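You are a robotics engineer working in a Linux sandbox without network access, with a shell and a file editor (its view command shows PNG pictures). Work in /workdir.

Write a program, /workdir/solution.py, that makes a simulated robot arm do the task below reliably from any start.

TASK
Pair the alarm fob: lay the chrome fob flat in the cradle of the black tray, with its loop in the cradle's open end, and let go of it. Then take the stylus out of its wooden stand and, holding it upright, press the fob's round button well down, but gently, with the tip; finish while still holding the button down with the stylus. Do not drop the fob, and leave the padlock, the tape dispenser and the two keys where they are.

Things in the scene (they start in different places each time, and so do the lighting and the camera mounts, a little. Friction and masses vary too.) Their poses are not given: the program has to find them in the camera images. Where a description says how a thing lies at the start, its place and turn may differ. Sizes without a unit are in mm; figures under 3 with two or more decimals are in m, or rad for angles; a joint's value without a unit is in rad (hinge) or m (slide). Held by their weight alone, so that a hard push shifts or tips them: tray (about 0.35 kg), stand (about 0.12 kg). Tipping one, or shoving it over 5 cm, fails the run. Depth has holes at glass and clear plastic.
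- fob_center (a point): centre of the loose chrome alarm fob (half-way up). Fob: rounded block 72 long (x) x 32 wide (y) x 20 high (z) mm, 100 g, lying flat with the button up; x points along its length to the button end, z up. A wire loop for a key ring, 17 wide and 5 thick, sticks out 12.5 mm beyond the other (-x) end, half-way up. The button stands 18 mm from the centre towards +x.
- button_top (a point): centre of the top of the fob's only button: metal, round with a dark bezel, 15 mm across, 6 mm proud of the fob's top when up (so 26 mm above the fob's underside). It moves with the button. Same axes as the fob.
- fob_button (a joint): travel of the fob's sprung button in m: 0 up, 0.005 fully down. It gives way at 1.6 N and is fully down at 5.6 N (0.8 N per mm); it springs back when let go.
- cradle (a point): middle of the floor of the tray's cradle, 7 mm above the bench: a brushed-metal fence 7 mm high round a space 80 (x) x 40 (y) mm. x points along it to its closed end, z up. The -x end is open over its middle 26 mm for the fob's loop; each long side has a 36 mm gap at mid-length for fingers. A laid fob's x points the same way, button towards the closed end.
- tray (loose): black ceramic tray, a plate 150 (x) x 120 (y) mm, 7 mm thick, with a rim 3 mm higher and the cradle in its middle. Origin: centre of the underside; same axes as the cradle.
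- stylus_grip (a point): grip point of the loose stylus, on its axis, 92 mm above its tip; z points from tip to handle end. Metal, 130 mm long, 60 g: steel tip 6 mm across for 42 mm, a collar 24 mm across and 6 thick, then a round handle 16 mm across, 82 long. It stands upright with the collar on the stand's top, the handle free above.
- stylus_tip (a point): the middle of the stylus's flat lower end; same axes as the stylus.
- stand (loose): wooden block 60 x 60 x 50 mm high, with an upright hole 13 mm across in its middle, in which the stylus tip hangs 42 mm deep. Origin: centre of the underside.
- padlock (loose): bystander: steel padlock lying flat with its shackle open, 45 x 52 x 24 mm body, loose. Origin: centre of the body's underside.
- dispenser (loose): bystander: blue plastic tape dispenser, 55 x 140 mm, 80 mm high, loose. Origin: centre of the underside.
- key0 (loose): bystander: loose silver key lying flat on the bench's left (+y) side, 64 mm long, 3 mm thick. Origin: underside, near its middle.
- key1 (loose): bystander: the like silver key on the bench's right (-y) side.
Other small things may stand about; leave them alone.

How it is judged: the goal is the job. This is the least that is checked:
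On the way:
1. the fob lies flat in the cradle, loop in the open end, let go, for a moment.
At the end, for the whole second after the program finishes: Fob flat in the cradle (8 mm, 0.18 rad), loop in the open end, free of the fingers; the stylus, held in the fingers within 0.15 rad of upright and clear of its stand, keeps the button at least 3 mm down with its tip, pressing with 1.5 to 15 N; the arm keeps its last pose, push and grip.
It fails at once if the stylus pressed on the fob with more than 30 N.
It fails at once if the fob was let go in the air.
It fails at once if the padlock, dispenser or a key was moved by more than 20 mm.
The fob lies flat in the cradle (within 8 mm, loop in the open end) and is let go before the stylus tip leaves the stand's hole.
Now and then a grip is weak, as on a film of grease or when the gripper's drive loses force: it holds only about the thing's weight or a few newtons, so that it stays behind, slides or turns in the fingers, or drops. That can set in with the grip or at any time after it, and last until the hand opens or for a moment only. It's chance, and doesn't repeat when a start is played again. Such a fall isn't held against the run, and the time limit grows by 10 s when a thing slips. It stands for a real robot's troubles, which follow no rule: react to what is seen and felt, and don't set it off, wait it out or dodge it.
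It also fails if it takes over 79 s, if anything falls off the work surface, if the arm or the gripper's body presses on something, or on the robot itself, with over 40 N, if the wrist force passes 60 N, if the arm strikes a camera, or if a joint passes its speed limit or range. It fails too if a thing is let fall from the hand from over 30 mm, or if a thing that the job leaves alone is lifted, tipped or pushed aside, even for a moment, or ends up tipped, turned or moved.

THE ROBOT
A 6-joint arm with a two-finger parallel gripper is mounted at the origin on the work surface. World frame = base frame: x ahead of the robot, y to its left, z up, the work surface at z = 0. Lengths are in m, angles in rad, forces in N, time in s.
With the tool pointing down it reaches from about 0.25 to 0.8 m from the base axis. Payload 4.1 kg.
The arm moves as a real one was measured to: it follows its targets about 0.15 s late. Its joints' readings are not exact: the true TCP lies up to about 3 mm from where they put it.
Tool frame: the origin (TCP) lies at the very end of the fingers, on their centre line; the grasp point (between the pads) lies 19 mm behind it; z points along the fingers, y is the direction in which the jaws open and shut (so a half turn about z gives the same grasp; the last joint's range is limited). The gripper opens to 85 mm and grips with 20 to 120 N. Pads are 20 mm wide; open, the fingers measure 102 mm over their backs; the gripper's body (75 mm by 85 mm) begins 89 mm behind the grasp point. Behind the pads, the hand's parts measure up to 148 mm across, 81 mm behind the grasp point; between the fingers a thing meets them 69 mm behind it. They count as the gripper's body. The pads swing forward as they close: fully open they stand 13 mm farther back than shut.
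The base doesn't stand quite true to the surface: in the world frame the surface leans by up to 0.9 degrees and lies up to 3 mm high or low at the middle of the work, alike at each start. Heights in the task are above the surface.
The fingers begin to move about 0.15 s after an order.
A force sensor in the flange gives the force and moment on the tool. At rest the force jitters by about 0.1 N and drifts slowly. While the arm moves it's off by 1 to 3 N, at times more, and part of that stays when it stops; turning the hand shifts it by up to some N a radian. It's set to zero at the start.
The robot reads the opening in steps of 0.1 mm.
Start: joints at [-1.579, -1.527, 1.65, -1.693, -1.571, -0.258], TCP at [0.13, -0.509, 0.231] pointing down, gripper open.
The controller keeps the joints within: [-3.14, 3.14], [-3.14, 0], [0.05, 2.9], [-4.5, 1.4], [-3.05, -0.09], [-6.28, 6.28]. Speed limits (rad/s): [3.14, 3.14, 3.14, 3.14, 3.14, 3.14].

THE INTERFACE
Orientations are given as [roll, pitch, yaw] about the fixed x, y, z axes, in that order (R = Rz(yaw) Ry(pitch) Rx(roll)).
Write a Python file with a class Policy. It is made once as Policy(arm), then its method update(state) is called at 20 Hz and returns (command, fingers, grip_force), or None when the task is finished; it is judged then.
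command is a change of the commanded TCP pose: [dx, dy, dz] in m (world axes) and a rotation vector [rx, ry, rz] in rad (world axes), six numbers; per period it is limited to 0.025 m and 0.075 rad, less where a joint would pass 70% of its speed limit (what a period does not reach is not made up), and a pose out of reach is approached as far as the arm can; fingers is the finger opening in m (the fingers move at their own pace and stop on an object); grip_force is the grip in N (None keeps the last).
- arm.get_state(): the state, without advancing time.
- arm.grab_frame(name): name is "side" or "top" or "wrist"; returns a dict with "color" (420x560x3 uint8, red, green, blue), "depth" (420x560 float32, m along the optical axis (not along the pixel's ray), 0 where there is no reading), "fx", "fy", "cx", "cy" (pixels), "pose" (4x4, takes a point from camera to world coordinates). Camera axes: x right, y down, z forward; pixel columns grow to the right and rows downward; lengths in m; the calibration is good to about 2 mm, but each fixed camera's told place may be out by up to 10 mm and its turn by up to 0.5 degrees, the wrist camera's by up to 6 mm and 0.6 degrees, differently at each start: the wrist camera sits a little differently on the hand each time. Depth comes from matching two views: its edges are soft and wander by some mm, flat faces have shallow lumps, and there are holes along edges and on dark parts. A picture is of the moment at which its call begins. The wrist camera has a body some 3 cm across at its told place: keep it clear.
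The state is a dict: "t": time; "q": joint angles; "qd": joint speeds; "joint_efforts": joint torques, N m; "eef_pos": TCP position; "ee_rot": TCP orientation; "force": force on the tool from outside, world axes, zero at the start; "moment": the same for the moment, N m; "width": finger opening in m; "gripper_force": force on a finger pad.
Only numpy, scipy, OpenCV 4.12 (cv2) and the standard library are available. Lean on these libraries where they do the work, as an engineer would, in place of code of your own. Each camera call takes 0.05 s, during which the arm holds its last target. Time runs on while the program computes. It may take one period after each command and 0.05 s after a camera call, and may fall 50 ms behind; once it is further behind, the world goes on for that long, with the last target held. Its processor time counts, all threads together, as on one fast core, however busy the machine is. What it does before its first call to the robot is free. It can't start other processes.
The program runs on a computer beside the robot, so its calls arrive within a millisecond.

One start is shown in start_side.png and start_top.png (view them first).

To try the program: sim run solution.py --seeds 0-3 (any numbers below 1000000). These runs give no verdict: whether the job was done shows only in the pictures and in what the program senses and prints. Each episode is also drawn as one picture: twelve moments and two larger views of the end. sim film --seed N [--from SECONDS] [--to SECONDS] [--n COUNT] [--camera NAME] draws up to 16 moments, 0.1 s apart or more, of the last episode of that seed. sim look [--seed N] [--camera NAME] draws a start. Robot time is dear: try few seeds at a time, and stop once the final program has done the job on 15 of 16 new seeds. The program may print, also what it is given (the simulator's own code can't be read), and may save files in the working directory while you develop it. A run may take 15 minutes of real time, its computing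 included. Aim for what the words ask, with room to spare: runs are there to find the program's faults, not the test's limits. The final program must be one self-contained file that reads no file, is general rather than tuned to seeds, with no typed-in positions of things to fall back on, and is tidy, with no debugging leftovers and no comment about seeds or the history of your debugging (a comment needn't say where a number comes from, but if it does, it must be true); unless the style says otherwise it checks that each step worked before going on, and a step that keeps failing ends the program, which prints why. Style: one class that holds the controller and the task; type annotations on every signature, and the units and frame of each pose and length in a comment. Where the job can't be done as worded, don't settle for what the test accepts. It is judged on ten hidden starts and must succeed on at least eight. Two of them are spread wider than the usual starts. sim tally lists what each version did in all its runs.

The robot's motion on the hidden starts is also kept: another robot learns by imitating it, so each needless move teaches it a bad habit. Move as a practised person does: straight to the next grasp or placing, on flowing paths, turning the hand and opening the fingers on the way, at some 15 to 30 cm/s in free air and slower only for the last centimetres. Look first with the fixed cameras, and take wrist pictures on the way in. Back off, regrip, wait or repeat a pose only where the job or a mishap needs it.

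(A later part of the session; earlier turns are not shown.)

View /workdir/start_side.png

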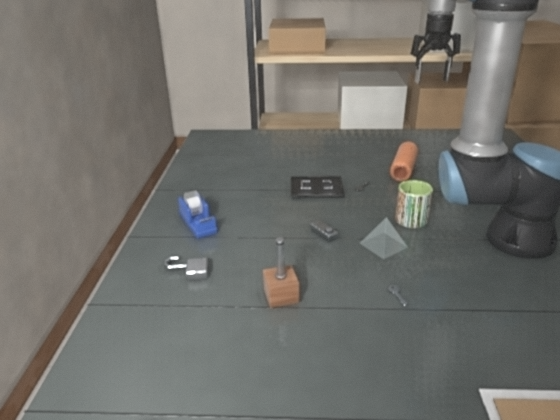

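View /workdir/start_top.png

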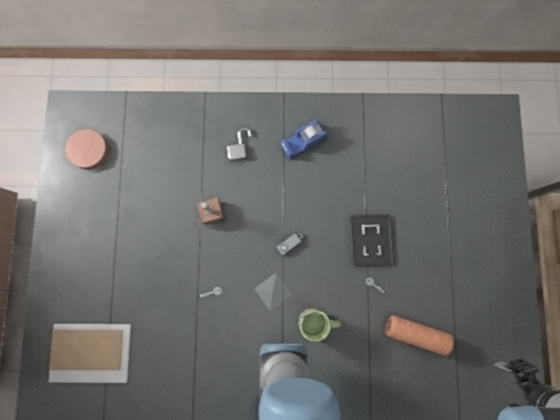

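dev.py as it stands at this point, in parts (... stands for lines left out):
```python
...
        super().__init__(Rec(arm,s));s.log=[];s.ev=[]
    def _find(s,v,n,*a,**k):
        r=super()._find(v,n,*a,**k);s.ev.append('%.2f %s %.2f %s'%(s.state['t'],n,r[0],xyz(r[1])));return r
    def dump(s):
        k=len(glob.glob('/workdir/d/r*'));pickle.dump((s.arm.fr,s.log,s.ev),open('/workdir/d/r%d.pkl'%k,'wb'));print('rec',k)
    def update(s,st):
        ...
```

```bash
cd /workdir; cat > solution.py <<'E'
"""Lay the alarm fob in its cradle, then press its button with the stylus.

Units are m, rad, N and s. A pose is a 4x4 matrix that takes points from a thing's own
frame to the world frame, unless a comment names another frame. The things' own frames:
  fob     centre of the underside, x towards the button, z up
  tray    centre of the underside, x towards the cradle's closed end, z up
  stand   centre of the underside, z up
  stylus  middle of the tip, z towards the handle end, x on the wrist camera's side once held
  tool    TCP, z along the fingers, y across the jaws, x towards the wrist camera
"""
from itertools import product
from typing import Any, Callable, Iterator, Optional, Sequence

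import cv2
import numpy as np
from scipy.ndimage import gaussian_filter1d
from scipy.spatial.distance import cdist
from scipy.spatial.transform import Rotation

Array = np.ndarray
View = dict[str, Any]  # one camera picture with its point cloud, see Policy._look
Steps = Iterator[None]  # a part of the task; it yields once per control period
Layer = tuple[str, float, float, Array]  # one level of a thing's model, see Policy._build_models

PERIOD = 0.05  # s

# Sizes in m, along z of the thing's own frame unless a comment says otherwise.
FOB_TOP = 0.020
FOB_WIDTH = 0.032  # along y
BUTTON_X = 0.018  # along x
BUTTON_TOP = 0.026
CRADLE_FLOOR = 0.007
RIM_TOP = 0.010
FENCE_TOP = 0.014
STAND_TOP = 0.050
TIP_IN_STAND = 0.008  # the hanging stylus's tip, stand frame
COLLAR_TOP = 0.048
STYLUS_LENGTH = 0.130
HANDLE_WIDTH = 0.016  # diameter
# Outline of the stylus's +x side and handle end: (x, z) in mm, stylus frame.
STYLUS_OUTLINE = ((-8, 130), (8, 130), (8, 48), (12, 48), (12, 42), (3, 42), (3, 0))

# Grasps: place of the TCP along the thing's z (m), jaw openings (m), grip forces (N).
FOB_GRASP = 0.004
STYLUS_GRASP = 0.073
FALLEN_STYLUS_GRASP = 0.085
FOB_OPENING = 0.058
STYLUS_OPENING = 0.048
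FOB_GRIP = 35.0
STYLUS_GRIP = 70.0

# Motion of the TCP.
CRUISE_SPEED = 0.27  # m/s
LIFT_SPEED = 0.15  # m/s
FEEL_SPEED = 0.010  # m/s, while a contact is awaited
TURN_SPEED = 1.3  # rad/s
ACCELERATION = 0.8  # m/s^2
CLEARANCE = 0.015  # m, kept above whatever the hand passes over

# Forces in N, as changes from the reading just before.
TOUCH_FORCE = 4.0  # a held thing has met its support
BUMP_FORCE = 15.0  # the hand has run into something
PRESS_FORCES = (7.5, 12.0)  # between the 5.6 N that bottom the button and the 15 N allowed

ATTEMPTS = 4  # per step of the task
TEMPLATE_CELL = 0.00025  # m per pixel of the stored templates
DOWN = np.diag([1.0, -1.0, -1.0, 1.0])  # half turn about x: from z up to fingers down


class Policy:
    """Finds the things, plans the hand's paths and carries out the task."""

    def __init__(self, arm: Any) -> None:
        self.arm = arm
        self.models = self._build_models()
        self.templates: dict[tuple[str, float], list[Array]] = {}
        self.outline = self._build_outline()
        self.state: dict[str, Any] = {}
        self.commanded = np.eye(4)  # tool pose that the commands so far add up to
        self.target = np.eye(4)  # tool pose wanted now
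        self.opening = FOB_OPENING  # m
        self.grip = FOB_GRIP  # N
        self.camera_shift = np.zeros(3)  # m, tool frame: true less told wrist camera place
        self.bench = np.eye(4)  # pose whose xy plane is the work surface
        self.obstacles = np.zeros((0, 3))  # m, world: tops of the things to pass over
        self.fob = np.eye(4)  # this and the next three: pose when last seen at rest
        self.tray = np.eye(4)
        self.stand = np.eye(4)
        self.stylus = np.eye(4)
        self.holding = ""  # "fob", "stylus", or "" with an empty hand
        self.held = np.eye(4)  # pose of the held thing in the tool frame
        self.held_width = 0.0  # m, the opening it was gripped at
        self.laid = False  # whether the fob has been let go in the cradle
        self.steps = self._task()

    # ------------------------------------------------------------------------ task

    def _task(self) -> Steps:
        """The whole job. A step that fails raises RuntimeError and is tried again."""
        self._survey()
        failures = {"fob": 0, "stylus": 0}
        while True:
            try:
                if not self.laid:
                    yield from self._pick_fob()
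                    yield from self._lay_fob()
                yield from self._pick_stylus()
                yield from self._press_button()
                print("Done: the fob is in its cradle and the stylus holds its button down.")
                return
            except RuntimeError as mishap:
                thing = "stylus" if self.laid else "fob"
                failures[thing] += 1
                if failures[thing] >= ATTEMPTS:
                    raise RuntimeError(f"{ATTEMPTS} tries with the {thing} failed; last, {mishap}")
                print(f"At {self.state['t']:.1f} s {mishap}; trying again.")
            yield from self._recover()

    def _pick_fob(self) -> Steps:
        def grasp_pose(near: Array) -> Array:
            """Fingers down across the fob, their ends above any part of the tray beside it."""
            x, y, z = self._local(self.tray, (self.fob @ self._pose(z=FOB_GRASP))[:3, 3])
            outside = max(abs(x) - 0.075, abs(y) - 0.060)  # m from the tray's edge
            lowest = FENCE_TOP if outside < 0.0 else RIM_TOP if outside < 0.04 else z
            yaw = self._yaw(near)
            yaw += (self._yaw(self.fob) - yaw + np.pi / 2) % np.pi - np.pi / 2
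            return self._upright(self.fob @ self._pose(z=FOB_GRASP + max(0.0, lowest - z)), yaw) @ DOWN

        def aim(view: View) -> Array:
            sightings.append(self._see_fob(view, self._on_bench(view, self.fob)))
            return grasp_pose(goal)

        def confirm(view: View) -> Array:
            pose = aim(view)
            if not any(sightings):
                raise RuntimeError("the fob was not found lying button up")
            return pose

        sightings: list[bool] = []
        self.opening = FOB_OPENING
        goal = grasp_pose(self.target)
        yield from self._move(goal, rise=0.0, drop=0.07, looks=((-0.12, aim), (-0.045, confirm)))
        yield from self._grasp("fob", FOB_WIDTH, FOB_GRIP)
        self.held = np.linalg.inv(self._tool_pose(self.state)) @ self.fob

    def _lay_fob(self) -> Steps:
        def poised() -> Array:
            return self.tray @ self._pose(z=CRADLE_FLOOR + 0.0015) @ np.linalg.inv(self.held)

        def aim(view: View) -> Array:
            self._see_held_fob(view)
            # The finger ends must fit the fence's gaps, or else stay above the fence.
            along, _, height = np.linalg.inv(self.held)[:3, 3]
            if abs(self.held[2, 0]) > 0.35 or height < 0.0 or (abs(along) > 0.007 and height < 0.008):
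                raise RuntimeError("the fob has shifted too far in the fingers")
            score, pose = self._find(view, "cradle", self._on_bench(view, self.tray), 0.024,
                                     (-0.08, 0.0, 0.08))
            if score > max(0.25, 0.8 * max(scores)):
                self.tray = pose
            scores.append(score)
            return poised()

        def confirm(view: View) -> Array:
            pose = aim(view)
            if max(scores) <= 0.25:
                raise RuntimeError("the cradle was not found")
            return pose

        scores = [0.0]
        yield from self._move(poised(), rise=0.02, drop=0.022, bend=0.02, hang=0.01, end_speed=FEEL_SPEED,
                              looks=((-0.10, aim), (-0.04, aim), (-0.012, confirm)))
        if not (yield from self._touch_down(0.025)):
            raise RuntimeError("the cradle's floor was not felt")
        self.fob = self._tool_pose(self.state) @ self.held
        yield from self._release(STYLUS_OPENING)
        self.laid = True

    def _pick_stylus(self) -> Steps:
        def grasp_pose() -> Array:
            return self._upright(self.stylus @ self._pose(z=STYLUS_GRASP), yaw) @ DOWN

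        def check_fob(view: View) -> Array:
            self.laid = self._see_fob(view, self.fob) and self._fob_in_cradle()
            if not self.laid:
                raise RuntimeError("the fob did not come to lie in the cradle")
            return grasp_pose()

        def aim(view: View) -> Array:
            sightings.append(self._see_standing_stylus(view))
            return grasp_pose()

        def confirm(view: View) -> Array:
            pose = aim(view)
            if not any(sightings):
                raise RuntimeError("the stylus was not found in its stand")
            return pose

        if self.stylus[2, 2] < 0.9:
            yield from self._pick_fallen_stylus()
            return
        sightings: list[bool] = []
        yaw = self._yaw(self.target)
        self.opening = STYLUS_OPENING
        looks = [(-0.13, aim), (-0.07, confirm)]
        leaving_fob = np.linalg.norm(self.target[:3, 3] - self.fob[:3, 3]) < 0.015
        if leaving_fob:
            looks.append((0.035, check_fob))
        yield from self._move(grasp_pose(), rise=0.035 if leaving_fob else 0.0, drop=0.08, looks=looks)
        yield from self._grasp("stylus", HANDLE_WIDTH, STYLUS_GRIP)
        self._take_stylus(self._upright(self.stylus, yaw))

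    def _press_button(self) -> Steps:
        def poised() -> Array:
            tip = self.fob @ self._pose(x=BUTTON_X, z=BUTTON_TOP + 0.002)
            return self._upright(tip, yaw) @ np.linalg.inv(self.held)

        def check_lift(view: View) -> Array:
            self._see_held_stylus(view)
            if np.linalg.norm(self.held[:3, 3] - gripped[:3, 3]) > 0.005:
                raise RuntimeError("the stylus slid in the fingers as it was lifted")
            return poised()

        def watch(view: View) -> Array:
            self._see_held_stylus(view)
            return poised()

        def aim(view: View) -> Array:
            if self._see_fob(view, self.fob, 0.5) and not self._fob_in_cradle():
                self.laid = False
                raise RuntimeError("the fob has left the cradle")
            return watch(view)

        gripped = self.held.copy()
        looks = [(-0.24, watch), (-0.12, aim), (-0.05, aim), (-0.012, watch)]
        if self.stylus[2, 2] > 0.9:
            yaw, rise = self._yaw(self.target), 0.07
            looks += [(0.03, check_lift), (0.065, check_lift)]
        else:  # the hand will slant: keep it on the robot's side of the stylus
            yaw, rise = self._slant_yaw(self.fob), 0.10
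        yield from self._move(poised(), rise=rise, drop=0.025, bend=0.025, hang=STYLUS_GRASP + 0.01,
                              end_speed=FEEL_SPEED, looks=looks)
        travel = yield from self._push()
        view = self._look("wrist")
        self._see_held_stylus(view)
        stylus = np.linalg.inv(self.fob) @ view["tool"] @ self.held  # fob frame
        if np.hypot(stylus[0, 3] - BUTTON_X, stylus[1, 3]) > 0.007 or travel < 0.0025:
            raise RuntimeError("the tip missed the button")
        if stylus[2, 2] < np.cos(0.12):
            raise RuntimeError("the stylus leans")

    # -------------------------------------------------------------------- recovery

    def _recover(self) -> Steps:
        """Stop, put down whatever is still held, and find the thing that is needed next."""
        self.target[2, 3] = max(self.target[2, 3], self.state["eef_pos"][2] + 0.008)
        yield from self._wait(0.4)
        if np.linalg.norm(self.state["eef_pos"] - self.commanded[:3, 3]) > 0.01:  # out of reach
            self.commanded, self.target = self._tool_pose(self.state), self._tool_pose(self.state)
        try:
            self._check_grip()
            if self.holding == "fob":
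                yield from self._put_fob_back()
            elif self.holding == "stylus":
                yield from self._put_stylus_back()
                if self.laid:
                    return
        except RuntimeError as mishap:
            if self.holding:
                raise
            print(f"At {self.state['t']:.1f} s {mishap}.")
            self.target[2, 3] = max(self.target[2, 3], self.state["eef_pos"][2] + 0.008)
        self.opening = STYLUS_OPENING if self.laid else FOB_OPENING
        yield from self._wait(0.4)
        yield from self._hunt()

    def _hunt(self) -> Steps:
        """Look for the stylus once the fob is laid, else for the fob; back away if it is hidden."""
        here, yaw = self.target.copy(), self._yaw(self.target)
        inward = -here[:2, 3] / np.linalg.norm(here[:2, 3])  # world, towards the robot
        for height, back in ((0.0, 0.0), (0.20, 0.0), (0.25, 0.12)):  # m
            if height:
                spot = self._pose(*(here[:2, 3] + back * inward), max(height, here[2, 3]))
                yield from self._move(self._upright(spot, yaw) @ DOWN, rise=0.03, drop=0.0)
                yield from self._wait(0.2)
            for camera in ("wrist", "top"):
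                view = self._look(camera)
                if self._spot_stylus(view) if self.laid else self._spot_fob(view):
                    return
        raise RuntimeError("the stylus is lost" if self.laid else "the fob is lost or not button up")

    def _put_fob_back(self) -> Steps:
        """Set the held fob down where it was picked up, as level as the hand can make it."""
        self._see_held_fob(self._look("wrist"), strict=False)
        pitch = np.clip(np.arcsin(self.held[2, 0]) * np.sign(self.held[0, 0]), -0.5, 0.5)
        goal = self._upright(self.fob, self._yaw(self.target)) @ DOWN @ self._pitched(pitch)
        corners = np.array([[x, 0.0, z, 1.0] for x in (-0.045, 0.036) for z in (0.0, FOB_TOP)])
        lowest = min((goal @ self.held @ corners.T)[2].min(), goal[2, 3] - 0.01 * abs(pitch))
        goal[2, 3] += self.fob[2, 3] + 0.004 - lowest
        yield from self._move(goal, rise=0.02, drop=0.02, hang=0.04, end_speed=FEEL_SPEED)
        if not (yield from self._touch_down(0.04)):
            raise RuntimeError("the fob could not be set down")
        yield from self._release(FOB_OPENING)
        yield from self._move(self._upright(self._pose(z=0.08) @ self.target, self._yaw(self.target)) @ DOWN,
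                              rise=0.03, drop=0.0)

    def _put_stylus_back(self) -> Steps:
        """Hang the held stylus in its stand and let go of it."""
        def seated() -> Array:
            return self._upright(self.stylus, yaw) @ np.linalg.inv(self.held)

        def aim(view: View) -> Array:
            self._see_held_stylus(view)
            score, pose = self._find(view, "empty stand", self._on_bench(view, self.stand), 0.02,
                                     (-0.1, 0.0, 0.1))
            if score > 0.4:
                self.stand, self.stylus = pose, pose @ self._pose(z=TIP_IN_STAND)
            return seated()

        view = self._look("wrist")
        self._see_held_stylus(view)
        tip = (view["tool"] @ self.held)[:3, 3]
        yaw = self._yaw(self.target) if self.held[2, 2] < -0.9 else self._slant_yaw(self.stand)
        if self.stylus[2, 2] > 0.9 and np.linalg.norm(tip[:2] - self.stylus[:2, 3]) < 0.004:
            goal = self._pose(z=self.stylus[2, 3] - tip[2]) @ view["tool"]
            if tip[2] - self.stylus[2, 3] > 0.004:
                yield from self._move(goal, rise=0.0, drop=0.0)
        else:
            self.stylus = self.stand @ self._pose(z=TIP_IN_STAND)
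            yield from self._move(self._pose(z=0.055) @ seated(), rise=0.03, drop=0.02,
                                  hang=self.target[2, 3] - tip[2])
            yield from self._wait(0.2)
            goal = aim(self._look("wrist"))
            yield from self._move(self._pose(z=0.046) @ goal, rise=0.0, drop=0.0, end_speed=FEEL_SPEED)
            if (yield from self._touch_down(0.012)):
                raise RuntimeError("the stylus does not go back into its stand")
            yield from self._move(goal, rise=0.0, drop=0.0)
        yield from self._wait(0.15)
        yield from self._release(STYLUS_OPENING)

    def _pick_fallen_stylus(self) -> Steps:
        """Grip the lying stylus with a slanted hand, which can then bring it upright."""
        def grasp_pose(slant: float) -> Array:
            """Tool pose that leans `slant` rad from the vertical, over the handle end."""
            pose = self.stylus @ self._pose(z=FALLEN_STYLUS_GRASP) @ self._pitched(np.pi / 2 - slant) @ DOWN
            # The lower corner of the finger ends goes 7 mm below the stylus's axis.
            pose[2, 3] += 0.010 * np.sin(slant) - 0.007
            return pose

        def is_free(slant: float) -> bool:
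            x, y, z = self._local(grasp_pose(slant), self.obstacles).T
            return not np.any((x > -0.055) & (abs(y) < 0.075) & (z < -0.03) & (z > -0.3))

        def aim(view: View) -> Array:
            self._see_fallen_stylus(view, self.stylus)
            return grasp_pose(chosen)

        chosen = next((slant for slant in (0.75, 0.5) if is_free(slant)), 0.25)
        self.opening = 0.036
        yield from self._move(grasp_pose(chosen), rise=0.0, drop=0.07, looks=((-0.06, aim), (-0.03, aim)))
        yield from self._grasp("stylus", HANDLE_WIDTH, STYLUS_GRIP)
        self._take_stylus(self.stylus)

    # ------------------------------------------------------------------ controller

    def update(self, state: dict[str, Any]) -> Optional[tuple[Array, float, float]]:
        """Advance the task by one period and command the step towards its target."""
        if not self.state:
            self.commanded, self.target = self._tool_pose(state), self._tool_pose(state)
        self.state = state
        try:
            next(self.steps)
        except StopIteration:
            return None
        except RuntimeError as error:
            print(f"Giving up: {error}.")
            return None
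        step = self._difference(self.target, self.commanded)
        x, y = self.commanded[:2, 3]
        swing = (x * step[1] - y * step[0]) / (x * x + y * y)  # rad, about the base axis
        # Stay inside the per-period limits, so that no part of a step is lost.
        step /= max(1.0, np.linalg.norm(step[:3]) / 0.0245, np.linalg.norm(step[3:]) / 0.074,
                    (abs(step[5] - swing) + 2 * np.linalg.norm(step[3:5])) / 0.1)
        self.commanded = self._nudged(self.commanded, step)
        return step, self.opening, self.grip

    def _move(self, goal: Array, *, rise: float, drop: float, bend: float = 0.035, hang: float = 0.0,
              end_speed: float = 0.0, looks: Sequence[tuple[float, Callable[[View], Array]]] = ()) -> Steps:
        """Take the tool to the pose `goal` in one flowing move: up, across and down.

        It leaves straight up for `rise` m and arrives straight down for `drop` m, at
        `end_speed` m/s; the corners are `bend` m high. A held thing hangs `hang` m below
        the TCP. Each look pairs a mark on the path (m from its start or, if negative, from
        its end) with a function that makes a better goal of a wrist picture taken there.
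        """
        start = self.target.copy()
        points, along = self._plan_path(start[:3, 3], goal[:3, 3], rise, drop, bend, hang)
        length = along[-1]
        turn = self._plan_turn(start, goal)
        # The hand turns on the stretch that is clear of both ends.
        ends = np.array([max(rise, 0.02), drop + 0.03])
        ends *= min(1.0, 0.6 * length / ends.sum())
        turned = np.clip((along - ends[0]) / (length - ends.sum()), 0.0, 1.0)
        turned = gaussian_filter1d(turned, ends.min() / 3 / along[1], mode="nearest")
        turned = (turned - turned[0]) / (turned[-1] - turned[0])
        effort = np.linalg.norm(turn * [2.0, 2.0, 1.0])  # tilting swings the whole wrist
        times = self._time_path(points, along, turned * effort, rise, end_speed)

        marks = np.array([mark if mark > 0 else length + mark for mark, _ in looks])
        pending = list(np.argsort(-marks))
        wanted, correction = np.zeros(6), np.zeros(6)  # goal as seen less as planned, see _difference
        clock, last, rest = 0.0, self.state["t"] - PERIOD, self.state["force"].copy()
        while clock < times[-1] or pending or np.abs(wanted - correction).max() > 5e-4:
            clock += min(self.state["t"] - last, 2 * PERIOD)
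            last = self.state["t"]
            correction += 0.35 * (wanted - correction)
            place = np.array([np.interp(clock, times, axis) for axis in points.T])
            pose = self._nudged(start, np.r_[place - start[:3, 3], turn * np.interp(clock, times, turned)])
            self.target = self._nudged(pose, correction)
            yield
            self._check_grip()
            push = self.state["force"] - rest
            rest += 0.1 * push
            if max(push[2], np.hypot(*push[:2])) > BUMP_FORCE:
                self.target = self._tool_pose(self.state)
                raise RuntimeError("the hand ran into something")
            if pending and np.interp(clock, times, along) >= min(marks[pending[-1]], length):
                wanted = self._difference(looks[pending.pop()][1](self._look("wrist")), goal)

    def _plan_turn(self, start: Array, goal: Array) -> Array:
        """Rotation vector (world) between two tool poses; the long way round if the wrist needs it."""
        turn = self._difference(goal, start)[3:]
        swing = np.arctan2(goal[1, 3], goal[0, 3]) - np.arctan2(start[1, 3], start[0, 3])
        wrist = self.state["q"][5] + swing - turn[2]
        if abs(wrist) > 5.3 and wrist * turn[2] < 0 and abs(turn[2]) > 3 * np.hypot(*turn[:2]) + 0.3:
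            turn *= 1.0 - 2 * np.pi / np.linalg.norm(turn)
        return turn

    def _plan_path(self, start: Array, goal: Array, rise: float, drop: float, bend: float,
                   hang: float) -> tuple[Array, Array]:
        """Evenly spaced TCP places (world) from start to goal, and the path length (m) at each."""
        tops = self.obstacles
        if self.holding != "stylus":
            tops = np.vstack([tops, (self.stylus @ self._pose(z=STYLUS_LENGTH))[:3, 3]])
        share = np.linspace(0.0, 1.0, 41)
        way = goal[:2] - start[:2]
        span = np.linalg.norm(way)
        # The hand widens upwards: at each distance from its axis it begins this far above the TCP.
        underside = np.interp(cdist(start[:2] + share[:, None] * way, tops[:, :2]),
                              [0.060, 0.061, 0.090, 0.091, 0.125, 0.126],
                              [-hang, 0.0, 0.07, 0.15, 0.15, 1.0])
        needed = (tops[:, 2] - underside).max(axis=1) + CLEARANCE

        bend = min(bend, 0.3 * span)
        sweep = min(0.5, 0.10 / max(span, 1e-6))  # each corner's share of the way across
        heights = np.array([start[2] + rise + (bend if rise else 0.0),
                            goal[2] + drop + (bend if drop else 0.0)])
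        t = np.linspace(0.0, 1.0, 20)[:, None]
        for _ in range(8):
            # The profile's rows are (share of the way across, height).
            first, second = np.array([0.0, heights[0]]), np.array([1.0, heights[1]])
            lead, tail = np.minimum(bend, heights - [start[2], goal[2]])
            across = sweep * (second - first)
            profile = np.vstack([first - (1 - t) ** 2 * [0.0, lead] + t ** 2 * across,
                                 second - (1 - t) ** 2 * across - t ** 2 * [0.0, tail]])
            lack = (needed - np.interp(share, *profile.T)).clip(0.0)
            if lack.max() < 0.001 or span < 0.012:
                break
            heights += [lack[:21].max(), lack[20:].max()]
        profile = np.vstack([[0.0, start[2]], profile, [1.0, goal[2]]])
        corners = np.c_[start[:2] + profile[:, :1] * way, profile[:, 1]]
        marks = np.r_[0.0, np.cumsum(np.linalg.norm(np.diff(corners, axis=0), axis=1) + 1e-7)]
        along = np.linspace(0.0, marks[-1], max(20, int(marks[-1] / 0.002)))
        return np.stack([np.interp(along, marks, axis) for axis in corners.T], axis=1), along

    @staticmethod
    def _time_path(points: Array, along: Array, angles: Array, rise: float, end_speed: float) -> Array:
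        """Time (s) at each point of a path, within the speed and acceleration limits."""
        spacing = along[1]
        heading = gaussian_filter1d(np.gradient(points, spacing, axis=0), 2, axis=0)
        curvature = np.linalg.norm(np.gradient(heading, spacing, axis=0), axis=1)
        speed = np.minimum.reduce([
            np.where(along < rise, LIFT_SPEED, CRUISE_SPEED),
            np.sqrt(1.5 * ACCELERATION / (curvature + 1e-6)),
            TURN_SPEED / (np.gradient(angles, spacing) + 1e-6),
            0.02 + 4.0 * (along[-1] - along)])
        speed[0], speed[-1] = 0.0, end_speed
        gain = 2 * ACCELERATION * along  # squared speed that can be gained along the way
        squared = np.minimum(np.minimum.accumulate(speed ** 2 - gain) + gain,
                             np.minimum.accumulate((speed ** 2 + gain)[::-1])[::-1] - gain)
        speed = np.sqrt(squared.clip(0.0))
        return np.r_[0.0, np.cumsum(2 * spacing / (speed[1:] + speed[:-1]))]

    @staticmethod
    def _wait(seconds: float) -> Steps:
        for _ in range(round(seconds / PERIOD)):
            yield

    def _grasp(self, name: str, width: float, grip: float) -> Steps:
        """Close on a thing `width` m wide with `grip` N and make sure that it is gripped."""
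        for _ in range(2):
            opening, self.opening, self.grip = self.opening, 0.0, grip
            yield from self._wait(0.3)
            for _ in range(20):
                before = self.state["width"]
                yield
                if abs(self.state["width"] - before) < 0.0003:
                    break
            if not -0.007 < self.state["width"] - width < 0.003:  # the pads give a little
                self.opening = opening
                raise RuntimeError(f"the fingers missed the {name}")
            self.holding, self.held_width = name, self.state["width"]
            if self.state["gripper_force"] > 0.5 * grip:
                return
            print(f"At {self.state['t']:.1f} s the grip on the {name} is weak; gripping again.")
            yield from self._release(opening)
        raise RuntimeError(f"the grip on the {name} stays weak")

    def _check_grip(self) -> None:
        if self.holding and self.state["width"] < self.held_width - 0.006:
            name, self.holding = self.holding, ""
            raise RuntimeError(f"the {name} slipped out of the fingers")

    def _release(self, opening: float) -> Steps:
        """Open the jaws towards `opening` m and wait until they are well clear."""
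        self.opening, self.holding = opening, ""
        for _ in range(30):
            yield
            if self.state["width"] > self.held_width + 0.010:
                return
        raise RuntimeError("the fingers do not open")

    def _touch_down(self, reach: float) -> Generator[None, None, bool]:
        """Lower the hand by at most `reach` m; tells whether it met a support on the way."""
        rest = self.state["force"][2]
        for _ in range(round(reach / (FEEL_SPEED * PERIOD))):
            self.target[2, 3] -= FEEL_SPEED * PERIOD
            yield
            self._check_grip()
            push = self.state["force"][2] - rest
            if push > TOUCH_FORCE:
                self.target[2, 3] = self.state["eef_pos"][2]
                return True
            rest += 0.05 * push
        return False

    def _push(self) -> Generator[None, None, float]:
        """Press down until the force holds steady; gives the travel (m) under load.

        A stylus that slides up in the fingers is followed until its collar rests on their ends.
        """
        rest, floor = self.state["force"][2], self.target[2, 3] - STYLUS_LENGTH + COLLAR_TOP - 0.015
        loaded, steady = self.state["eef_pos"][2], 0  # m, world: TCP height where the load began
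        for _ in range(round(15.0 / PERIOD)):
            yield
            self._check_grip()
            force, height = self.state["force"][2] - rest, self.state["eef_pos"][2]
            if force < 1.0:
                loaded = height
            steady = steady + 1 if PRESS_FORCES[0] <= force <= PRESS_FORCES[1] else 0
            if steady >= 8:
                return loaded - height
            if force > PRESS_FORCES[1]:
                self.target[2, 3] = max(self.target[2, 3] + 0.0001, height - 0.0012)
            elif force < PRESS_FORCES[0]:
                self.target[2, 3] -= PERIOD * np.interp(force, [3.0, 5.0], [FEEL_SPEED, 0.002])
            if height < floor:
                break
        raise RuntimeError("the press did not build up")

    # ---------------------------------------------------------- seeing the things

    def _survey(self) -> None:
        """Find the things with the top camera and calibrate the wrist camera."""
        view = self._look("top")
        self.bench = self._fit_bench(view, np.eye(4), (0.03, 0.012, 0.006, 0.004))
        poses = []
        for name, symmetry in (("tray", 1), ("stand", 4), ("fob", 1)):
            score, pose = self._search(view, name, symmetry)
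            if score < 0.25:
                raise RuntimeError(f"the {name} is not to be seen")
            poses.append(pose)
        self.tray, self.stand, self.fob = poses
        self.stylus = self.stand @ self._pose(z=TIP_IN_STAND)
        self._map_obstacles(view)
        self._calibrate_wrist(self._look("wrist"))

    def _see_fob(self, view: View, guess: Array, least: float = 0.38) -> bool:
        """Update the fob's pose if it shows near the pose `guess`, either way round."""
        turns = np.linspace(-0.2, 0.2, 5)
        score, flat = self._find(view, "fob", guess, 0.024, np.r_[turns, turns + np.pi])
        pose = self._level_fob(view, flat)
        if np.abs(self._difference(pose, flat)).dot([0, 0, 1, 0.03, 0.03, 0]) > 0.002:
            score, pose = self._find(view, "fob", pose, 0.012, (-0.08, 0.0, 0.08, np.pi))
        if score > least:
            self.fob = pose
        return score > least

    def _level_fob(self, view: View, guess: Array) -> Array:
        """The fob's pose `guess`, raised and tilted to suit the top face in view."""
        points = view["points"][::2, ::2].reshape(-1, 3)
        x, y, _ = self._local(guess, points).T
        face = (abs(x) < 0.030) & (abs(y) < 0.011) & (np.hypot(x - BUTTON_X, y) > 0.012)
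        top = self._fit_plane(points[face], guess @ self._pose(z=FOB_TOP), (0.010, 0.004, 0.002, 0.001))
        return top @ self._pose(z=-FOB_TOP)

    def _see_held_fob(self, view: View, strict: bool = True) -> None:
        guess = self._level_fob(view, view["tool"] @ self.held)
        score, pose = self._find(view, "fob", guess, 0.016, (-0.08, 0.0, 0.08))
        if strict and score < 0.25:
            raise RuntimeError("the fob does not lie square in the fingers")
        self.held = np.linalg.inv(view["tool"]) @ pose

    def _fob_in_cradle(self) -> bool:
        fob = np.linalg.inv(self.tray) @ self.fob  # tray frame
        return bool(np.hypot(*fob[:2, 3]) < 0.0065 and abs(fob[2, 3] - CRADLE_FLOOR) < 0.0025
                    and fob[0, 0] > np.cos(0.15) and fob[2, 2] > np.cos(0.07))

    def _spot_fob(self, view: View) -> bool:
        """Look for the fob anywhere in a view; it may have fallen into the cradle."""
        score, pose = self._search(view, "fob", 1)
        if not view["close"]:
            if score > 0.35:
                self.fob = pose
            return score > 0.35
        if not self._see_fob(view, pose, 0.45):
            return False
        score, tray = self._find(view, "cradle", self._on_bench(view, self.tray), 0.024, (-0.08, 0.0, 0.08))
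        if score > 0.3:
            self.tray = tray
            self.laid = self._fob_in_cradle()
        return True

    def _see_standing_stylus(self, view: View) -> bool:
        score, pose = self._find(view, "stylus", self._on_bench(view, self.stylus), 0.024, (0.0,))
        if score > 0.35:
            self.stylus = pose @ self._pose(z=TIP_IN_STAND)
        return score > 0.35

    def _see_fallen_stylus(self, view: View, guess: Array) -> bool:
        """Update the pose of a stylus that lies near the pose `guess`; its x then points up."""
        middle = guess @ self._pose(z=STYLUS_LENGTH / 2) @ self._pitched(np.pi / 2)
        score, pose = self._find(view, "fallen stylus", self._on_bench(view, middle), 0.02,
                                 np.linspace(-0.2, 0.2, 5))
        cover, pose = self._fit_outline(view, self._lying_stylus(pose), 0.25, 0.012, 0.012)
        if score > 0.3 and cover > 0.4:
            self.stylus = pose
        return score > 0.3 and cover > 0.4

    def _spot_stylus(self, view: View) -> bool:
        """Look for the stylus in its stand, or else lying anywhere in a view."""
        if view["close"]:
            last, self.stylus = self.stylus, self.stand @ self._pose(z=TIP_IN_STAND)
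            if self._see_standing_stylus(view):
                return True
            self.stylus = last
        score, pose = self._search(view, "fallen stylus", 1)
        if view["close"]:
            return score > 0.4 and self._see_fallen_stylus(view, self._lying_stylus(pose))
        if score > 0.45:
            self.stylus = self._lying_stylus(pose)
        return score > 0.45

    def _lying_stylus(self, place: Array) -> Array:
        """Stylus pose for a match of the "fallen stylus": it rests on collar and handle end."""
        return place @ self._pose(z=0.011) @ self._pitched(-np.pi / 2 - 0.05) @ self._pose(z=-STYLUS_LENGTH / 2)

    def _take_stylus(self, pose: Array) -> None:
        """Note how the stylus at `pose` sits in the jaws, which centre and square it."""
        held = np.linalg.inv(self._tool_pose(self.state)) @ pose
        pitch = np.arctan2(-held[2, 0], held[0, 0])
        self.held = self._pose(held[0, 3], 0.0, held[2, 3]) @ self._pitched(pitch) @ DOWN

    def _see_held_stylus(self, view: View) -> None:
        cover, pose = self._fit_outline(view, view["tool"] @ self.held, 0.7, 0.009, 0.055)
        if cover < 0.3:
            raise RuntimeError("the stylus is not seen in the fingers")
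        self.held = np.linalg.inv(view["tool"]) @ pose

    # ------------------------------------------------------------- image processing

    def _look(self, camera: str) -> View:
        """Take a picture; its points are in the world frame, NaN where depth is missing."""
        tool = self._tool_pose(self.arm.get_state())
        frame = self.arm.grab_frame(camera)
        pose = np.array(frame["pose"])
        if camera == "wrist":
            pose[:3, 3] += tool[:3, :3] @ self.camera_shift
        lens = np.array([[frame["fx"], 0, frame["cx"]], [0, frame["fy"], frame["cy"]], [0, 0, 1]])
        depth = cv2.medianBlur(frame["depth"], 3)
        depth[depth <= 0] = np.nan
        rows, columns = np.indices(depth.shape, dtype=np.float32)
        points = cv2.transform(cv2.merge([columns * depth, rows * depth, depth]),
                               np.c_[pose[:3, :3] @ np.linalg.inv(lens), pose[:3, 3]])
        red, green, blue = cv2.split(frame["color"].astype(np.float32) + 10.0)
        warmth = cv2.log(red / blue)
        tint = (abs(warmth - np.median(warmth[::8, ::8])) / 0.2 - 0.5).clip(0.0, 1.0)
        return {"tool": tool, "points": points, "close": camera == "wrist",
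                "projection": lens @ np.linalg.inv(pose)[:3],  # world to pixels
                "shade": cv2.log(red + green + blue), "tint": tint}

    def _calibrate_wrist(self, view: View) -> None:
        """Find the wrist camera's true place from the outline of the open jaws' dark pads."""
        face = self.state["width"] / 2  # m, tool frame, as are the edges below
        back, end = face + 0.0012, -0.013
        edges = [  # from, to, step towards the lighter side, number of probes
            ((0.01, -face, end), (-0.01, -face, end), (0, 0, 0.002), 16),
            ((-0.01, -face, end), (-0.01, -face, -0.05), (-0.001, 0, 0), 16),
            ((0.01, -back, end), (0.01, -back, -0.06), (0, -0.0005, 0), 16),
            ((0.01, back, end), (0.01, back, -0.06), (0, 0.0005, 0), 16),
            ((0.01, face, end), (0.01, face, -0.06), (0, -0.0005, 0), 16),
            ((0.01, face, end), (0.01, back, end), (0, 0, 0.0015), 4),
            ((0.01, -face, end), (0.01, -back, end), (0, 0, 0.0015), 4)]
        probes = np.vstack([np.linspace(a, b, count + 2)[1:-1] + side * np.array(step)
                            for side in (1, -1) for a, b, step, count in edges])
        projection = view["projection"] @ view["tool"]
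        shift, score = np.zeros(3), 0.0
        for reach, count, blur in ((0.010, 17, 1.5), (0.0015, 9, 0.7), (0.0004, 5, 0.7)):
            shifts = shift + np.array(list(product(np.linspace(-reach, reach, count), repeat=3)))
            pixels = cv2.perspectiveTransform((probes - shifts[:, None]).astype(np.float32), projection)
            shade = cv2.remap(cv2.GaussianBlur(view["shade"], (0, 0), blur), pixels, None, cv2.INTER_LINEAR)
            light, dark = np.split(shade, 2, axis=1)
            scores = np.tanh((light - dark) / 0.6).mean(axis=1)
            shift, score = shifts[scores.argmax()], scores.max()
        if score > 0.4:
            self.camera_shift = shift

    def _fit_plane(self, points: Array, guess: Array, bands: Sequence[float]) -> Array:
        """The pose `guess`, raised and tilted to fit its xy plane to the world points.

        Each round uses the points within the next of `bands` (m) of the plane so far.
        """
        local = self._local(guess, points)
        local = local[np.abs(local[:, 2]) < 2 * bands[0]]
        if len(local) < 30:
            return guess
        terms = np.c_[local[:, :2], np.ones(len(local))]
        plane = np.array([0.0, 0.0, np.median(local[:, 2])])
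        for band in bands:
            near = np.abs(terms @ plane - local[:, 2]) < band
            plane = np.linalg.lstsq(terms[near], local[near, 2], rcond=None)[0]
        tilt = self._pose(z=plane[2])
        tilt[:3, :3] = Rotation.align_vectors([-plane[0], -plane[1], 1.0], [0, 0, 1.0])[0].as_matrix()
        return guess @ tilt

    def _fit_bench(self, view: View, guess: Array, bands: Sequence[float]) -> Array:
        """The pose `guess`, fitted to the work surface; see _fit_plane."""
        points = view["points"][::6, ::6].reshape(-1, 3)
        if view["close"]:
            points = points[np.abs(self._local(self.tray, points)[:, :2]).max(axis=1) > 0.09]
        return self._fit_plane(points, guess, bands)

    def _on_bench(self, view: View, pose: Array) -> Array:
        """`pose`, set down flat on the work surface as this view shows it."""
        local = np.linalg.inv(self.bench) @ pose
        flat = self._pose(*local[:2, 3], yaw=self._yaw(local))
        return self._fit_bench(view, self.bench @ flat, (0.010, 0.004, 0.002))

    def _map_obstacles(self, view: View) -> None:
        """Keep the points of whatever stands on the bench, except the fob and the stylus."""
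        points = view["points"].copy()
        height = self._local(self.bench, points)[..., 2]
        robot = cv2.dilate((height > 0.17).astype(np.uint8), np.ones((13, 13))) > 0
        # Glass gives no depth: take each wide hole for a thing 0.08 m high.
        glass = cv2.morphologyEx(np.isnan(height).astype(np.uint8), cv2.MORPH_OPEN, np.ones((5, 5))) > 0
        rows, columns = np.nonzero(glass)
        plane = (self.bench @ self._pose(z=0.08))[:, [0, 1, 3]]
        spots = np.linalg.solve(view["projection"] @ plane, np.stack([columns, rows, np.ones(len(rows))]))
        points[glass] = (plane[:3] @ (spots / spots[2])).T
        points = points[::2, ::2][((glass | (height > 0.02)) & ~robot)[::2, ::2]]
        reach = np.linalg.norm(points[:, :2], axis=1)
        keep = (reach > 0.2) & (reach < 0.95)
        for pose in (self.fob, self.stand):
            keep &= np.linalg.norm(points[:, :2] - pose[:2, 3], axis=1) > 0.05
        block = [self.stand[:3] @ [x, y, STAND_TOP, 1.0] for x, y in product((-0.03, 0.0, 0.03), repeat=2)]
        self.obstacles = np.vstack([points[keep], block])

    @staticmethod
    def _build_models() -> dict[str, tuple[float, list[Layer]]]:
        """Each thing's radius (m) and layers: (cue, height in m, drop at its edge in m, template).

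        A template is positive where its cue ("level": height, "shade": brightness, "tint":
        colourfulness) should be high and negative where low. Its x and y (m) are the thing's;
        the "fallen stylus" has its middle at the origin and its tip towards +x.
        """
        axis = np.arange(-0.125, 0.125, TEMPLATE_CELL) + TEMPLATE_CELL / 2
        x, y = np.meshgrid(axis, axis)

        def box(half_x: float, half_y: float, centre_x: float = 0.0) -> Array:
            """Distance (m) outside a rectangle, negative inside it."""
            return np.maximum(abs(x - centre_x) - half_x, abs(y) - half_y)

        def band(distance: Array, near: float, far: float) -> Array:
            return (distance > near) & (distance < far)

        def layer(cue: str, height: float, drop: float, high: Array, low: Array, weight: float) -> Layer:
            template = (high / max(high.sum(), 1) - low / low.sum()) * weight / (1 if cue == "tint" else 2)
            return cue, height, drop, template.astype(np.float32)

        body, loop = box(0.036, 0.016), box(0.00625, 0.0085, -0.04225)
        around = band(body, 0.0, 0.008) & (loop > 0.001)
        button, radius = np.hypot(x - BUTTON_X, y), np.hypot(x, y)
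        plate, space, block = box(0.075, 0.060), box(0.040, 0.020), box(0.030, 0.030)
        fence = band(space, 0.0, 0.004) & (abs(x) > 0.018) & ((x > 0) | (abs(y) > 0.013))
        floor = band(space, -0.005, 0.009) & ~fence
        handle, collar, tip = box(0.041, 0.006, -0.024), box(0.003, 0.010, 0.020), box(0.021, 0.002, 0.044)
        rod = np.minimum.reduce([handle, collar, tip])
        nowhere, top = np.zeros_like(around), TIP_IN_STAND + STYLUS_LENGTH
        return {
            "fob": (0.056, [
                layer("level", FOB_TOP, 0.020, body < 0, around, 0.3),
                layer("shade", FOB_TOP - 0.001, 0.0, band(body, -0.005, 0.0), around & (body < 0.005), 0.35),
                layer("level", BUTTON_TOP, 0.006, button < 0.0075, (body < -0.002) & (button > 0.011), 0.07),
                layer("shade", BUTTON_TOP, 0.0, band(button, 0.004, 0.0072), band(button, 0.0075, 0.0095), 0.2),
                layer("level", 0.0125, 0.0125, loop < 0, loop[:, ::-1] < 0, 0.08),
                layer("tint", FOB_TOP, 0.0, nowhere, body < 0, 0.3)]),
            "tray": (0.115, [
                layer("shade", FENCE_TOP, 0.0, fence, floor, 0.6),
                layer("shade", RIM_TOP, 0.0, band(plate, 0.0, 0.008), band(plate, -0.008, 0.0), 0.3),
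                layer("level", CRADLE_FLOOR, 0.007, plate < 0, band(plate, 0.0, 0.012), 0.2)]),
            "cradle": (0.058, [
                layer("shade", FENCE_TOP, 0.0, fence, floor, 0.75),
                layer("level", FENCE_TOP, 0.007, fence, floor, 0.25)]),
            "stand": (0.064, [
                layer("level", STAND_TOP, 0.030, block < 0, band(block, 0.0, 0.014), 0.35),
                layer("tint", STAND_TOP, 0.0, band(block, -0.012, 0.0), band(block, 0.0, 0.012), 0.25),
                layer("level", top, 0.12, radius < 0.008, band(radius, 0.020, 0.030), 0.4)]),
            "empty stand": (0.052, [
                layer("level", STAND_TOP, 0.030, band(block, -0.005, 0.0), band(block, 0.0, 0.005), 0.7),
                layer("shade", STAND_TOP, 0.0, band(radius, 0.0065, 0.010), radius < 0.0065, 0.3)]),
            "stylus": (0.018, [
                layer("level", top, 0.03, radius < 0.008, band(radius, 0.008, 0.014), 0.3),
                layer("shade", top, 0.0, band(radius, 0.005, 0.008), band(radius, 0.008, 0.011), 0.3),
                layer("tint", TIP_IN_STAND + COLLAR_TOP, 0.0, band(radius, 0.012, 0.016),
                      band(radius, 0.008, 0.012), 0.4)]),
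            "fallen stylus": (0.078, [
                layer("level", 0.016, 0.016, handle < 0, band(handle, 0.003, 0.011) & (rod > 0.003), 0.6),
                layer("level", 0.016, 0.016, (collar < 0) | (tip < 0),
                      band(rod, 0.003, 0.009) & (x > 0.015), 0.4),
                layer("tint", 0.016, 0.0, nowhere, handle < 0, 0.3)])}

    def _match(self, view: View, name: str, base: Array, reach: float, yaws: Array, cell: float) -> Array:
        """Scores [yaw, y, x] of a thing standing on the xy plane of the pose `base`.

        The places lie `cell` m apart, up to `reach` m either way from base's origin.
        """
        radius, layers = self.models[name]
        middle, places = round(radius / cell), round(reach / cell)
        if (name, cell) not in self.templates:
            side = 2 * middle + 1
            fine = round(side * cell / TEMPLATE_CELL)
            self.templates[name, cell] = [
                cv2.resize(cv2.getRectSubPix(template, (fine, fine), ((len(template) - 1) / 2,) * 2),
                           (side, side), interpolation=cv2.INTER_AREA) * (fine / side) ** 2
                for *_, template in layers]
        half = middle + places
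        size, flags = (2 * half + 1,) * 2, cv2.INTER_LINEAR | cv2.WARP_INVERSE_MAP
        height = cv2.transform(view["points"], np.linalg.inv(base)[2:3])
        scores = np.zeros((len(yaws), 2 * places + 1, 2 * places + 1), np.float32)
        for (cue, level, drop, _), template in zip(layers, self.templates[name, cell]):
            grid = np.array([[cell, 0, -half * cell], [0, cell, -half * cell], [0, 0, level], [0, 0, 1]])
            warp = view["projection"] @ base @ grid
            above = cv2.warpPerspective(height, warp, size, flags=flags, borderValue=np.nan) - level
            seen = above < (0.015 if view["close"] else 0.1)  # else hidden, or without depth
            if cue == "level":
                image = np.tanh(4 * above / (min(drop, 0.008) if view["close"] else drop) + 2)
            else:
                image = cv2.warpPerspective(view[cue], warp, size, flags=flags)
            if cue == "shade":  # only the contrast with the surroundings counts
                window, mask = (2 * round(0.010 / cell) + 1,) * 2, seen.astype(np.float32)
                mean = cv2.blur(image * mask, window) / (cv2.blur(mask, window) + 1e-6)
                image = np.tanh((image - mean) / 0.15)
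            image = np.where(seen, image, 0).astype(np.float32)
            for score, yaw in zip(scores, yaws):
                spin = cv2.getRotationMatrix2D((middle, middle), -np.degrees(yaw), 1.0)
                score += cv2.matchTemplate(image, cv2.warpAffine(template, spin, template.shape), cv2.TM_CCORR)
        return scores

    def _best(self, view: View, name: str, base: Array, reach: float, yaws: Array,
              cell: float) -> tuple[float, Array]:
        """Score and pose of the best match; the arguments are those of _match."""
        scores = self._match(view, name, base, reach, yaws, cell)
        turn, row, column = np.unravel_index(scores.argmax(), scores.shape)
        places = round(reach / cell)
        pose = base @ self._pose((column - places) * cell, (row - places) * cell, yaw=yaws[turn])
        return float(scores.max()), pose

    def _find(self, view: View, name: str, guess: Array, reach: float,
              yaws: Sequence[float]) -> tuple[float, Array]:
        """Score and pose of a thing within `reach` m of `guess`, turned by about one of `yaws`."""
        _, pose = self._best(view, name, guess, reach, np.array(yaws), 0.002)
        return self._best(view, name, pose, 0.003, np.linspace(-0.05, 0.05, 5), 0.00075)

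    def _search(self, view: View, name: str, symmetry: int) -> tuple[float, Array]:
        """Score and pose of a thing anywhere ahead of the robot; it looks alike `symmetry` ways."""
        reach, cell = 0.55, 0.005  # m
        base = self._on_bench(view, self._pose(x=reach)) if view["close"] else self.bench @ self._pose(x=reach)
        yaws = np.arange(0.0, 2 * np.pi / symmetry, np.pi / 12)
        scores = self._match(view, name, base, reach, yaws, cell)
        peaks, turns, found = scores.max(axis=0), np.linspace(-0.15, 0.15, 5), []
        for _ in range(3):
            column, row = cv2.minMaxLoc(peaks)[3]
            cv2.circle(peaks, (column, row), round(0.05 / cell), -1.0, -1)
            guess = base @ self._pose(column * cell - reach, row * cell - reach,
                                      yaw=yaws[scores[:, row, column].argmax()])
            found.append(self._best(view, name, guess, 0.008, np.r_[turns, turns + np.pi], 0.0015))
        return found[int(np.argmax([score for score, _ in found]))]

    @staticmethod
    def _build_outline() -> Array:
        """Distance (m) from the stylus's outline, in an image with 0.5 mm pixels.

        Columns run along x from -0.03 m and rows along z from -0.03 m, stylus frame.
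        """
        image = np.ones((380, 120), np.uint8)
        cv2.polylines(image, [2 * (np.array(STYLUS_OUTLINE, np.int32) + 30)], False, 0)
        return cv2.distanceTransform(image, cv2.DIST_L2, cv2.DIST_MASK_PRECISE) * np.float32(0.0005)

    def _fit_outline(self, view: View, guess: Array, tilt: float, shift: float,
                     slide: float) -> tuple[float, Array]:
        """Fit the stylus to the points in the xz plane of the pose `guess`.

        It may be out by `tilt` rad about y, `shift` m along x and `slide` m along z. Gives
        about the share of its outline that is met, and its pose.
        """
        pivot = guess @ self._pose(z=STYLUS_GRASP + 0.01)
        local = cv2.transform(view["points"], np.linalg.inv(pivot)[:3]).reshape(-1, 3)
        local = local[abs(local[:, 1]) < 0.003][:, [0, 2]]
        local = local[np.hypot(*local.T) < 0.11]
        _, picks = np.unique(np.floor(local / 0.0025) @ [1.0, 1000.0], return_index=True)
        if len(picks) < 10:
            return 0.0, guess
        x, z = local[picks].T.astype(np.float32)
        best, ranges, score = np.zeros(3), np.array([tilt, shift, slide]), 0.0
        for steps, width in (((0.07, 0.003, 0.004), 0.003), ((0.015, 0.0008, 0.0012), 0.0015),
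                             ((0.005, 0.0003, 0.0004), 0.0012)):
            axes = [centre + np.arange(-round(extent / step), round(extent / step) + 1) * step
                    for centre, extent, step in zip(best, ranges, steps)]
            trials = np.stack(np.meshgrid(*axes), axis=-1).reshape(-1, 3).astype(np.float32)
            angle, side, up = trials.T[:, :, None]
            columns = (x * np.cos(angle) - z * np.sin(angle) - side + 0.03) / 0.0005
            rows = (x * np.sin(angle) + z * np.cos(angle) - up + STYLUS_GRASP + 0.04) / 0.0005
            distance = cv2.remap(self.outline, columns, rows, cv2.INTER_LINEAR, borderValue=0.03)
            scores = np.exp(-(distance / width) ** 2).sum(axis=1)
            best, ranges, score = trials[scores.argmax()], np.array(steps), float(scores.max())
        pose = pivot @ self._pitched(best[0]) @ self._pose(x=best[1], z=best[2] - STYLUS_GRASP - 0.01)
        return score * 0.0025 / STYLUS_LENGTH, pose

    # -------------------------------------------------------------------- geometry

    def _upright(self, place: Array, yaw: float) -> Array:
        """Pose at the origin of the pose `place`, square to the bench and turned by `yaw` rad."""
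        pose = self.bench @ self._pose(yaw=yaw)
        pose[:3, 3] = place[:3, 3]
        return pose

    def _slant_yaw(self, place: Array) -> float:
        """Yaw (rad) for an upright stylus at `place` that keeps a slanted hand within reach."""
        inward = np.arctan2(-place[1, 3], -place[0, 3])
        return inward + np.clip((self._yaw(self.target) - inward + np.pi) % (2 * np.pi) - np.pi, -1.2, 1.2)

    @staticmethod
    def _yaw(pose: Array) -> float:
        """Heading (rad) of a pose's x axis."""
        return float(np.arctan2(pose[1, 0], pose[0, 0]))

    @staticmethod
    def _pose(x: float = 0.0, y: float = 0.0, z: float = 0.0, yaw: float = 0.0) -> Array:
        cos, sin = np.cos(yaw), np.sin(yaw)
        return np.array([[cos, -sin, 0, x], [sin, cos, 0, y], [0, 0, 1, z], [0, 0, 0, 1]])

    @staticmethod
    def _pitched(angle: float) -> Array:
        """Pose turned by `angle` rad about y."""
        pose = np.eye(4)
        pose[:3, :3] = Rotation.from_euler("y", float(angle)).as_matrix()
        return pose

    @staticmethod
    def _tool_pose(state: dict[str, Any]) -> Array:
        pose = np.eye(4)
        pose[:3, :3] = Rotation.from_euler("xyz", state["ee_rot"]).as_matrix()
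        pose[:3, 3] = state["eef_pos"]
        return pose

    @staticmethod
    def _local(pose: Array, points: Array) -> Array:
        """World points (m) in the frame of `pose`."""
        return (points - pose[:3, 3]) @ pose[:3, :3]

    @staticmethod
    def _difference(pose: Array, origin: Array) -> Array:
        """Shift (m) and rotation vector (rad), in world axes, that take `origin` to `pose`."""
        turn = Rotation.from_matrix(pose[:3, :3] @ origin[:3, :3].T)
        return np.r_[pose[:3, 3] - origin[:3, 3], turn.as_rotvec()]

    @staticmethod
    def _nudged(pose: Array, step: Array) -> Array:
        """`pose` after a shift and a turn as given by _difference."""
        result = pose.copy()
        result[:3, 3] += step[:3]
        result[:3, :3] = Rotation.from_rotvec(step[3:]).as_matrix() @ pose[:3, :3]
        return result
E
sed -i 's/from typing import Any, Callable, Iterator/from typing import Any, Callable, Generator, Iterator/' solution.py
python3 - <<'E'
s=open('/workdir/dev.py').read()
s=s.replace("    def dump(s):","""    def _fit_outline(s,v,*a):
        r=super()._fit_outline(v,*a);h=np.linalg.inv(v['tool'])@r[1];s.ev.append('%.2f outline %.2f tool xz %.1f %.1f pitch %.3f'%(s.state['t'],r[0],h[0,3]*1e3,h[2,3]*1e3,np.arctan2(-h[2,0],h[0,0])));return r
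    def _search(s,v,n,*a):
        r=super()._search(v,n,*a);s.ev.append('%.2f search %s %s %.2f %s'%(s.state['t'],v['close'],n,r[0],xyz(r[1])));return r
    def _push(s):
        r=yield from super()._push();print('travel %.1f'%(r*1e3),'fob in tray',xyz(np.linalg.inv(s.tray)@s.fob),'tip in fob',xyz(np.linalg.inv(s.fob)@s._tool_pose(s.state)@s.held)[:3]);return r
    def dump(s):""")
open('/workdir/dev.py','w').write(s)
E
cat > t.py <<'E'
from off import *
for i in range(16):
    a,p=mk(load(i));o=p._best;L=[]
    def s(*k):
        r=o(*k);L.append(round(r[0],2));return r
    p._best=s;t=time.process_time();p._survey();print(L,xyz(p.tray).round(2),xyz(p.fob).round(2),round(time.process_time()-t,2))
fr,log,ev,a,p=rec(0)
for f in (fr[10],fr[11],fr[12],fr[13]):
    v=view(a,p,f);v0=np.linalg.inv(v['tool'])@p._upright(v['tool']@p.held,p._yaw(v['tool']))
    for d in (np.eye(4),p._pose(z=.03),p._pose(z=-.022),p._pose(z=.083)@p._pitched(.4)@p._pose(z=-.07)):
        t=time.process_time();c,T=p._fit_outline(v,v['tool']@v0@d,.7,.009,.055);h=np.linalg.inv(v['tool'])@T;print(round(c,2),v0[:3,3],h[:3,3],h[:3,2],round(time.process_time()-t,3))
E
OMP_NUM_THREADS=1 python3 t.py 2>&1
```

```text
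[0.44, 0.18, 0.16, 0.66, 0.4, 0.35, 0.58, 0.27, 0.23] [ 0.66 -0.28  0.    0.26] [ 0.46  0.01  0.   -2.09] 0.65
[0.45, 0.18, 0.22, 0.67, 0.37, 0.33, 0.51, 0.26, 0.25] [ 0.64 -0.26 -0.01 -0.08] [ 0.56  0.06 -0.01 -0.6 ] 0.65
[0.46, 0.2, 0.19, 0.66, 0.38, 0.36, 0.53, 0.28, 0.22] [ 0.63 -0.23  0.01 -0.45] [0.45 0.09 0.01 0.07] 0.68
[0.47, 0.18, 0.19, 0.65, 0.38, 0.34, 0.47, 0.24, 0.21] [ 0.49 -0.23  0.01 -0.34] [ 0.48  0.05  0.   -0.15] 0.68
[0.46, 0.21, 0.19, 0.65, 0.39, 0.34, 0.53, 0.25, 0.28] [ 0.5  -0.31 -0.   -0.34] [ 0.45  0.05 -0.01  0.97] 0.62
[0.45, 0.18, 0.21, 0.78, 0.37, 0.34, 0.37, 0.31, 0.29] [ 0.53  0.24 -0.01 -0.45] [ 0.55  0.02 -0.01  1.42] 0.63
[0.42, 0.18, 0.16, 0.72, 0.37, 0.34, 0.53, 0.25, 0.26] [ 0.54  0.33 -0.   -0.19] [ 0.56  0.07 -0.    2.36] 0.62
[0.42, 0.23, 0.19, 0.68, 0.43, 0.38, 0.49, 0.25, 0.24] [ 0.67 -0.22  0.    0.34] [ 0.44  0.11  0.   -0.26] 0.62
[0.47, 0.19, 0.19, 0.61, 0.4, 0.34, 0.44, 0.25, 0.21] [ 0.58  0.18  0.   -0.15] [ 0.58 -0.07  0.01 -0.41] 0.63
[0.43, 0.19, 0.21, 0.69, 0.39, 0.34, 0.53, 0.27, 0.19] [ 0.49  0.38 -0.01  0.45] [ 0.49  0.02 -0.    2.36] 0.64
[0.42, 0.22, 0.19, 0.62, 0.37, 0.33, 0.43, 0.24, 0.22] [ 0.47 -0.22 -0.    0.34] [ 0.61  0.05 -0.01 -1.65] 0.63
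[0.45, 0.22, 0.19, 0.71, 0.39, 0.36, 0.52, 0.25, 0.23] [ 0.64  0.26 -0.   -0.34] [0.43 0.1  0.   0.52] 0.61
[0.43, 0.21, 0.2, 0.67, 0.38, 0.34, 0.49, 0.28, 0.25] [ 0.64 -0.21  0.   -0.41] [0.55 0.09 0.   0.07] 0.62
[0.46, 0.19, 0.2, 0.73, 0.37, 0.35, 0.44, 0.26, 0.28] [ 0.66 -0.15  0.01 -0.52] [ 0.55  0.01  0.01 -2.09] 0.61
[0.45, 0.2, 0.18, 0.64, 0.39, 0.33, 0.48, 0.29, 0.24] [ 0.51  0.29 -0.    0.19] [ 0.56 -0.08  0.   -1.38] 0.57
[0.45, 0.18, 0.19, 0.62, 0.37, 0.32, 0.53, 0.28, 0.22] [ 0.47  0.25  0.   -0.19] [0.49 0.01 0.   1.57] 0.6
0.82 [-0.0002  0.      0.0733] [-0.0006  0.      0.0745] [ 0.0087 -0.0001 -1.    ] 0.016
0.82 [-0.0002  0.      0.0733] [-0.0006  0.      0.0745] [ 0.0087 -0.0001 -1.    ] 0.014
0.86 [-0.0002  0.      0.0733] [-0.0005  0.      0.0749] [ 0.0087 -0.0001 -1.    ] 0.017
0.67 [-0.0002  0.      0.0733] [ 0.0073 -0.      0.0433] [-0.0862 -0.0001 -0.9963] 0.017
1.01 [-0.0002  0.      0.0733] [-0.0008 -0.      0.0749] [ 0.01  0.   -1.  ] 0.012
0.97 [-0.0002  0.      0.0733] [-0.0009 -0.      0.0749] [ 0.01  0.   -1.  ] 0.011
1.04 [-0.0002  0.      0.0733] [-0.0005 -0.      0.0749] [ 0.01  0.   -1.  ] 0.012
1.21 [-0.0002  0.      0.0733] [-0.0008 -0.      0.0744] [ 0.01  0.   -1.  ] 0.013
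1.08 [-0.0002  0.      0.0733] [-0.0008 -0.      0.0749] [ 0.0102  0.0004 -0.9999] 0.016
1.0 [-0.0002  0.      0.0733] [-0.0009 -0.      0.0749] [ 0.0102  0.0004 -0.9999] 0.015
1.09 [-0.0002  0.      0.0733] [-0.0008 -0.      0.0749] [ 0.0102  0.0004 -0.9999] 0.02
1.16 [-0.0002  0.      0.0733] [-0.0005 -0.      0.0748] [ 0.0102  0.0004 -0.9999] 0.016
1.1 [-0.0002  0.      0.0733] [-0.0008 -0.      0.0745] [ 0.0113  0.0014 -0.9999] 0.015
1.06 [-0.0002  0.      0.0733] [-0.0009 -0.      0.0745] [ 0.0113  0.0014 -0.9999] 0.011
1.18 [-0.0002  0.      0.0733] [-0.0008 -0.      0.0745] [ 0.0113  0.0014 -0.9999] 0.02
1.26 [-0.0002  0.      0.0733] [-0.0008 -0.      0.0744] [ 0.0113  0.0014 -0.9999] 0.015
```

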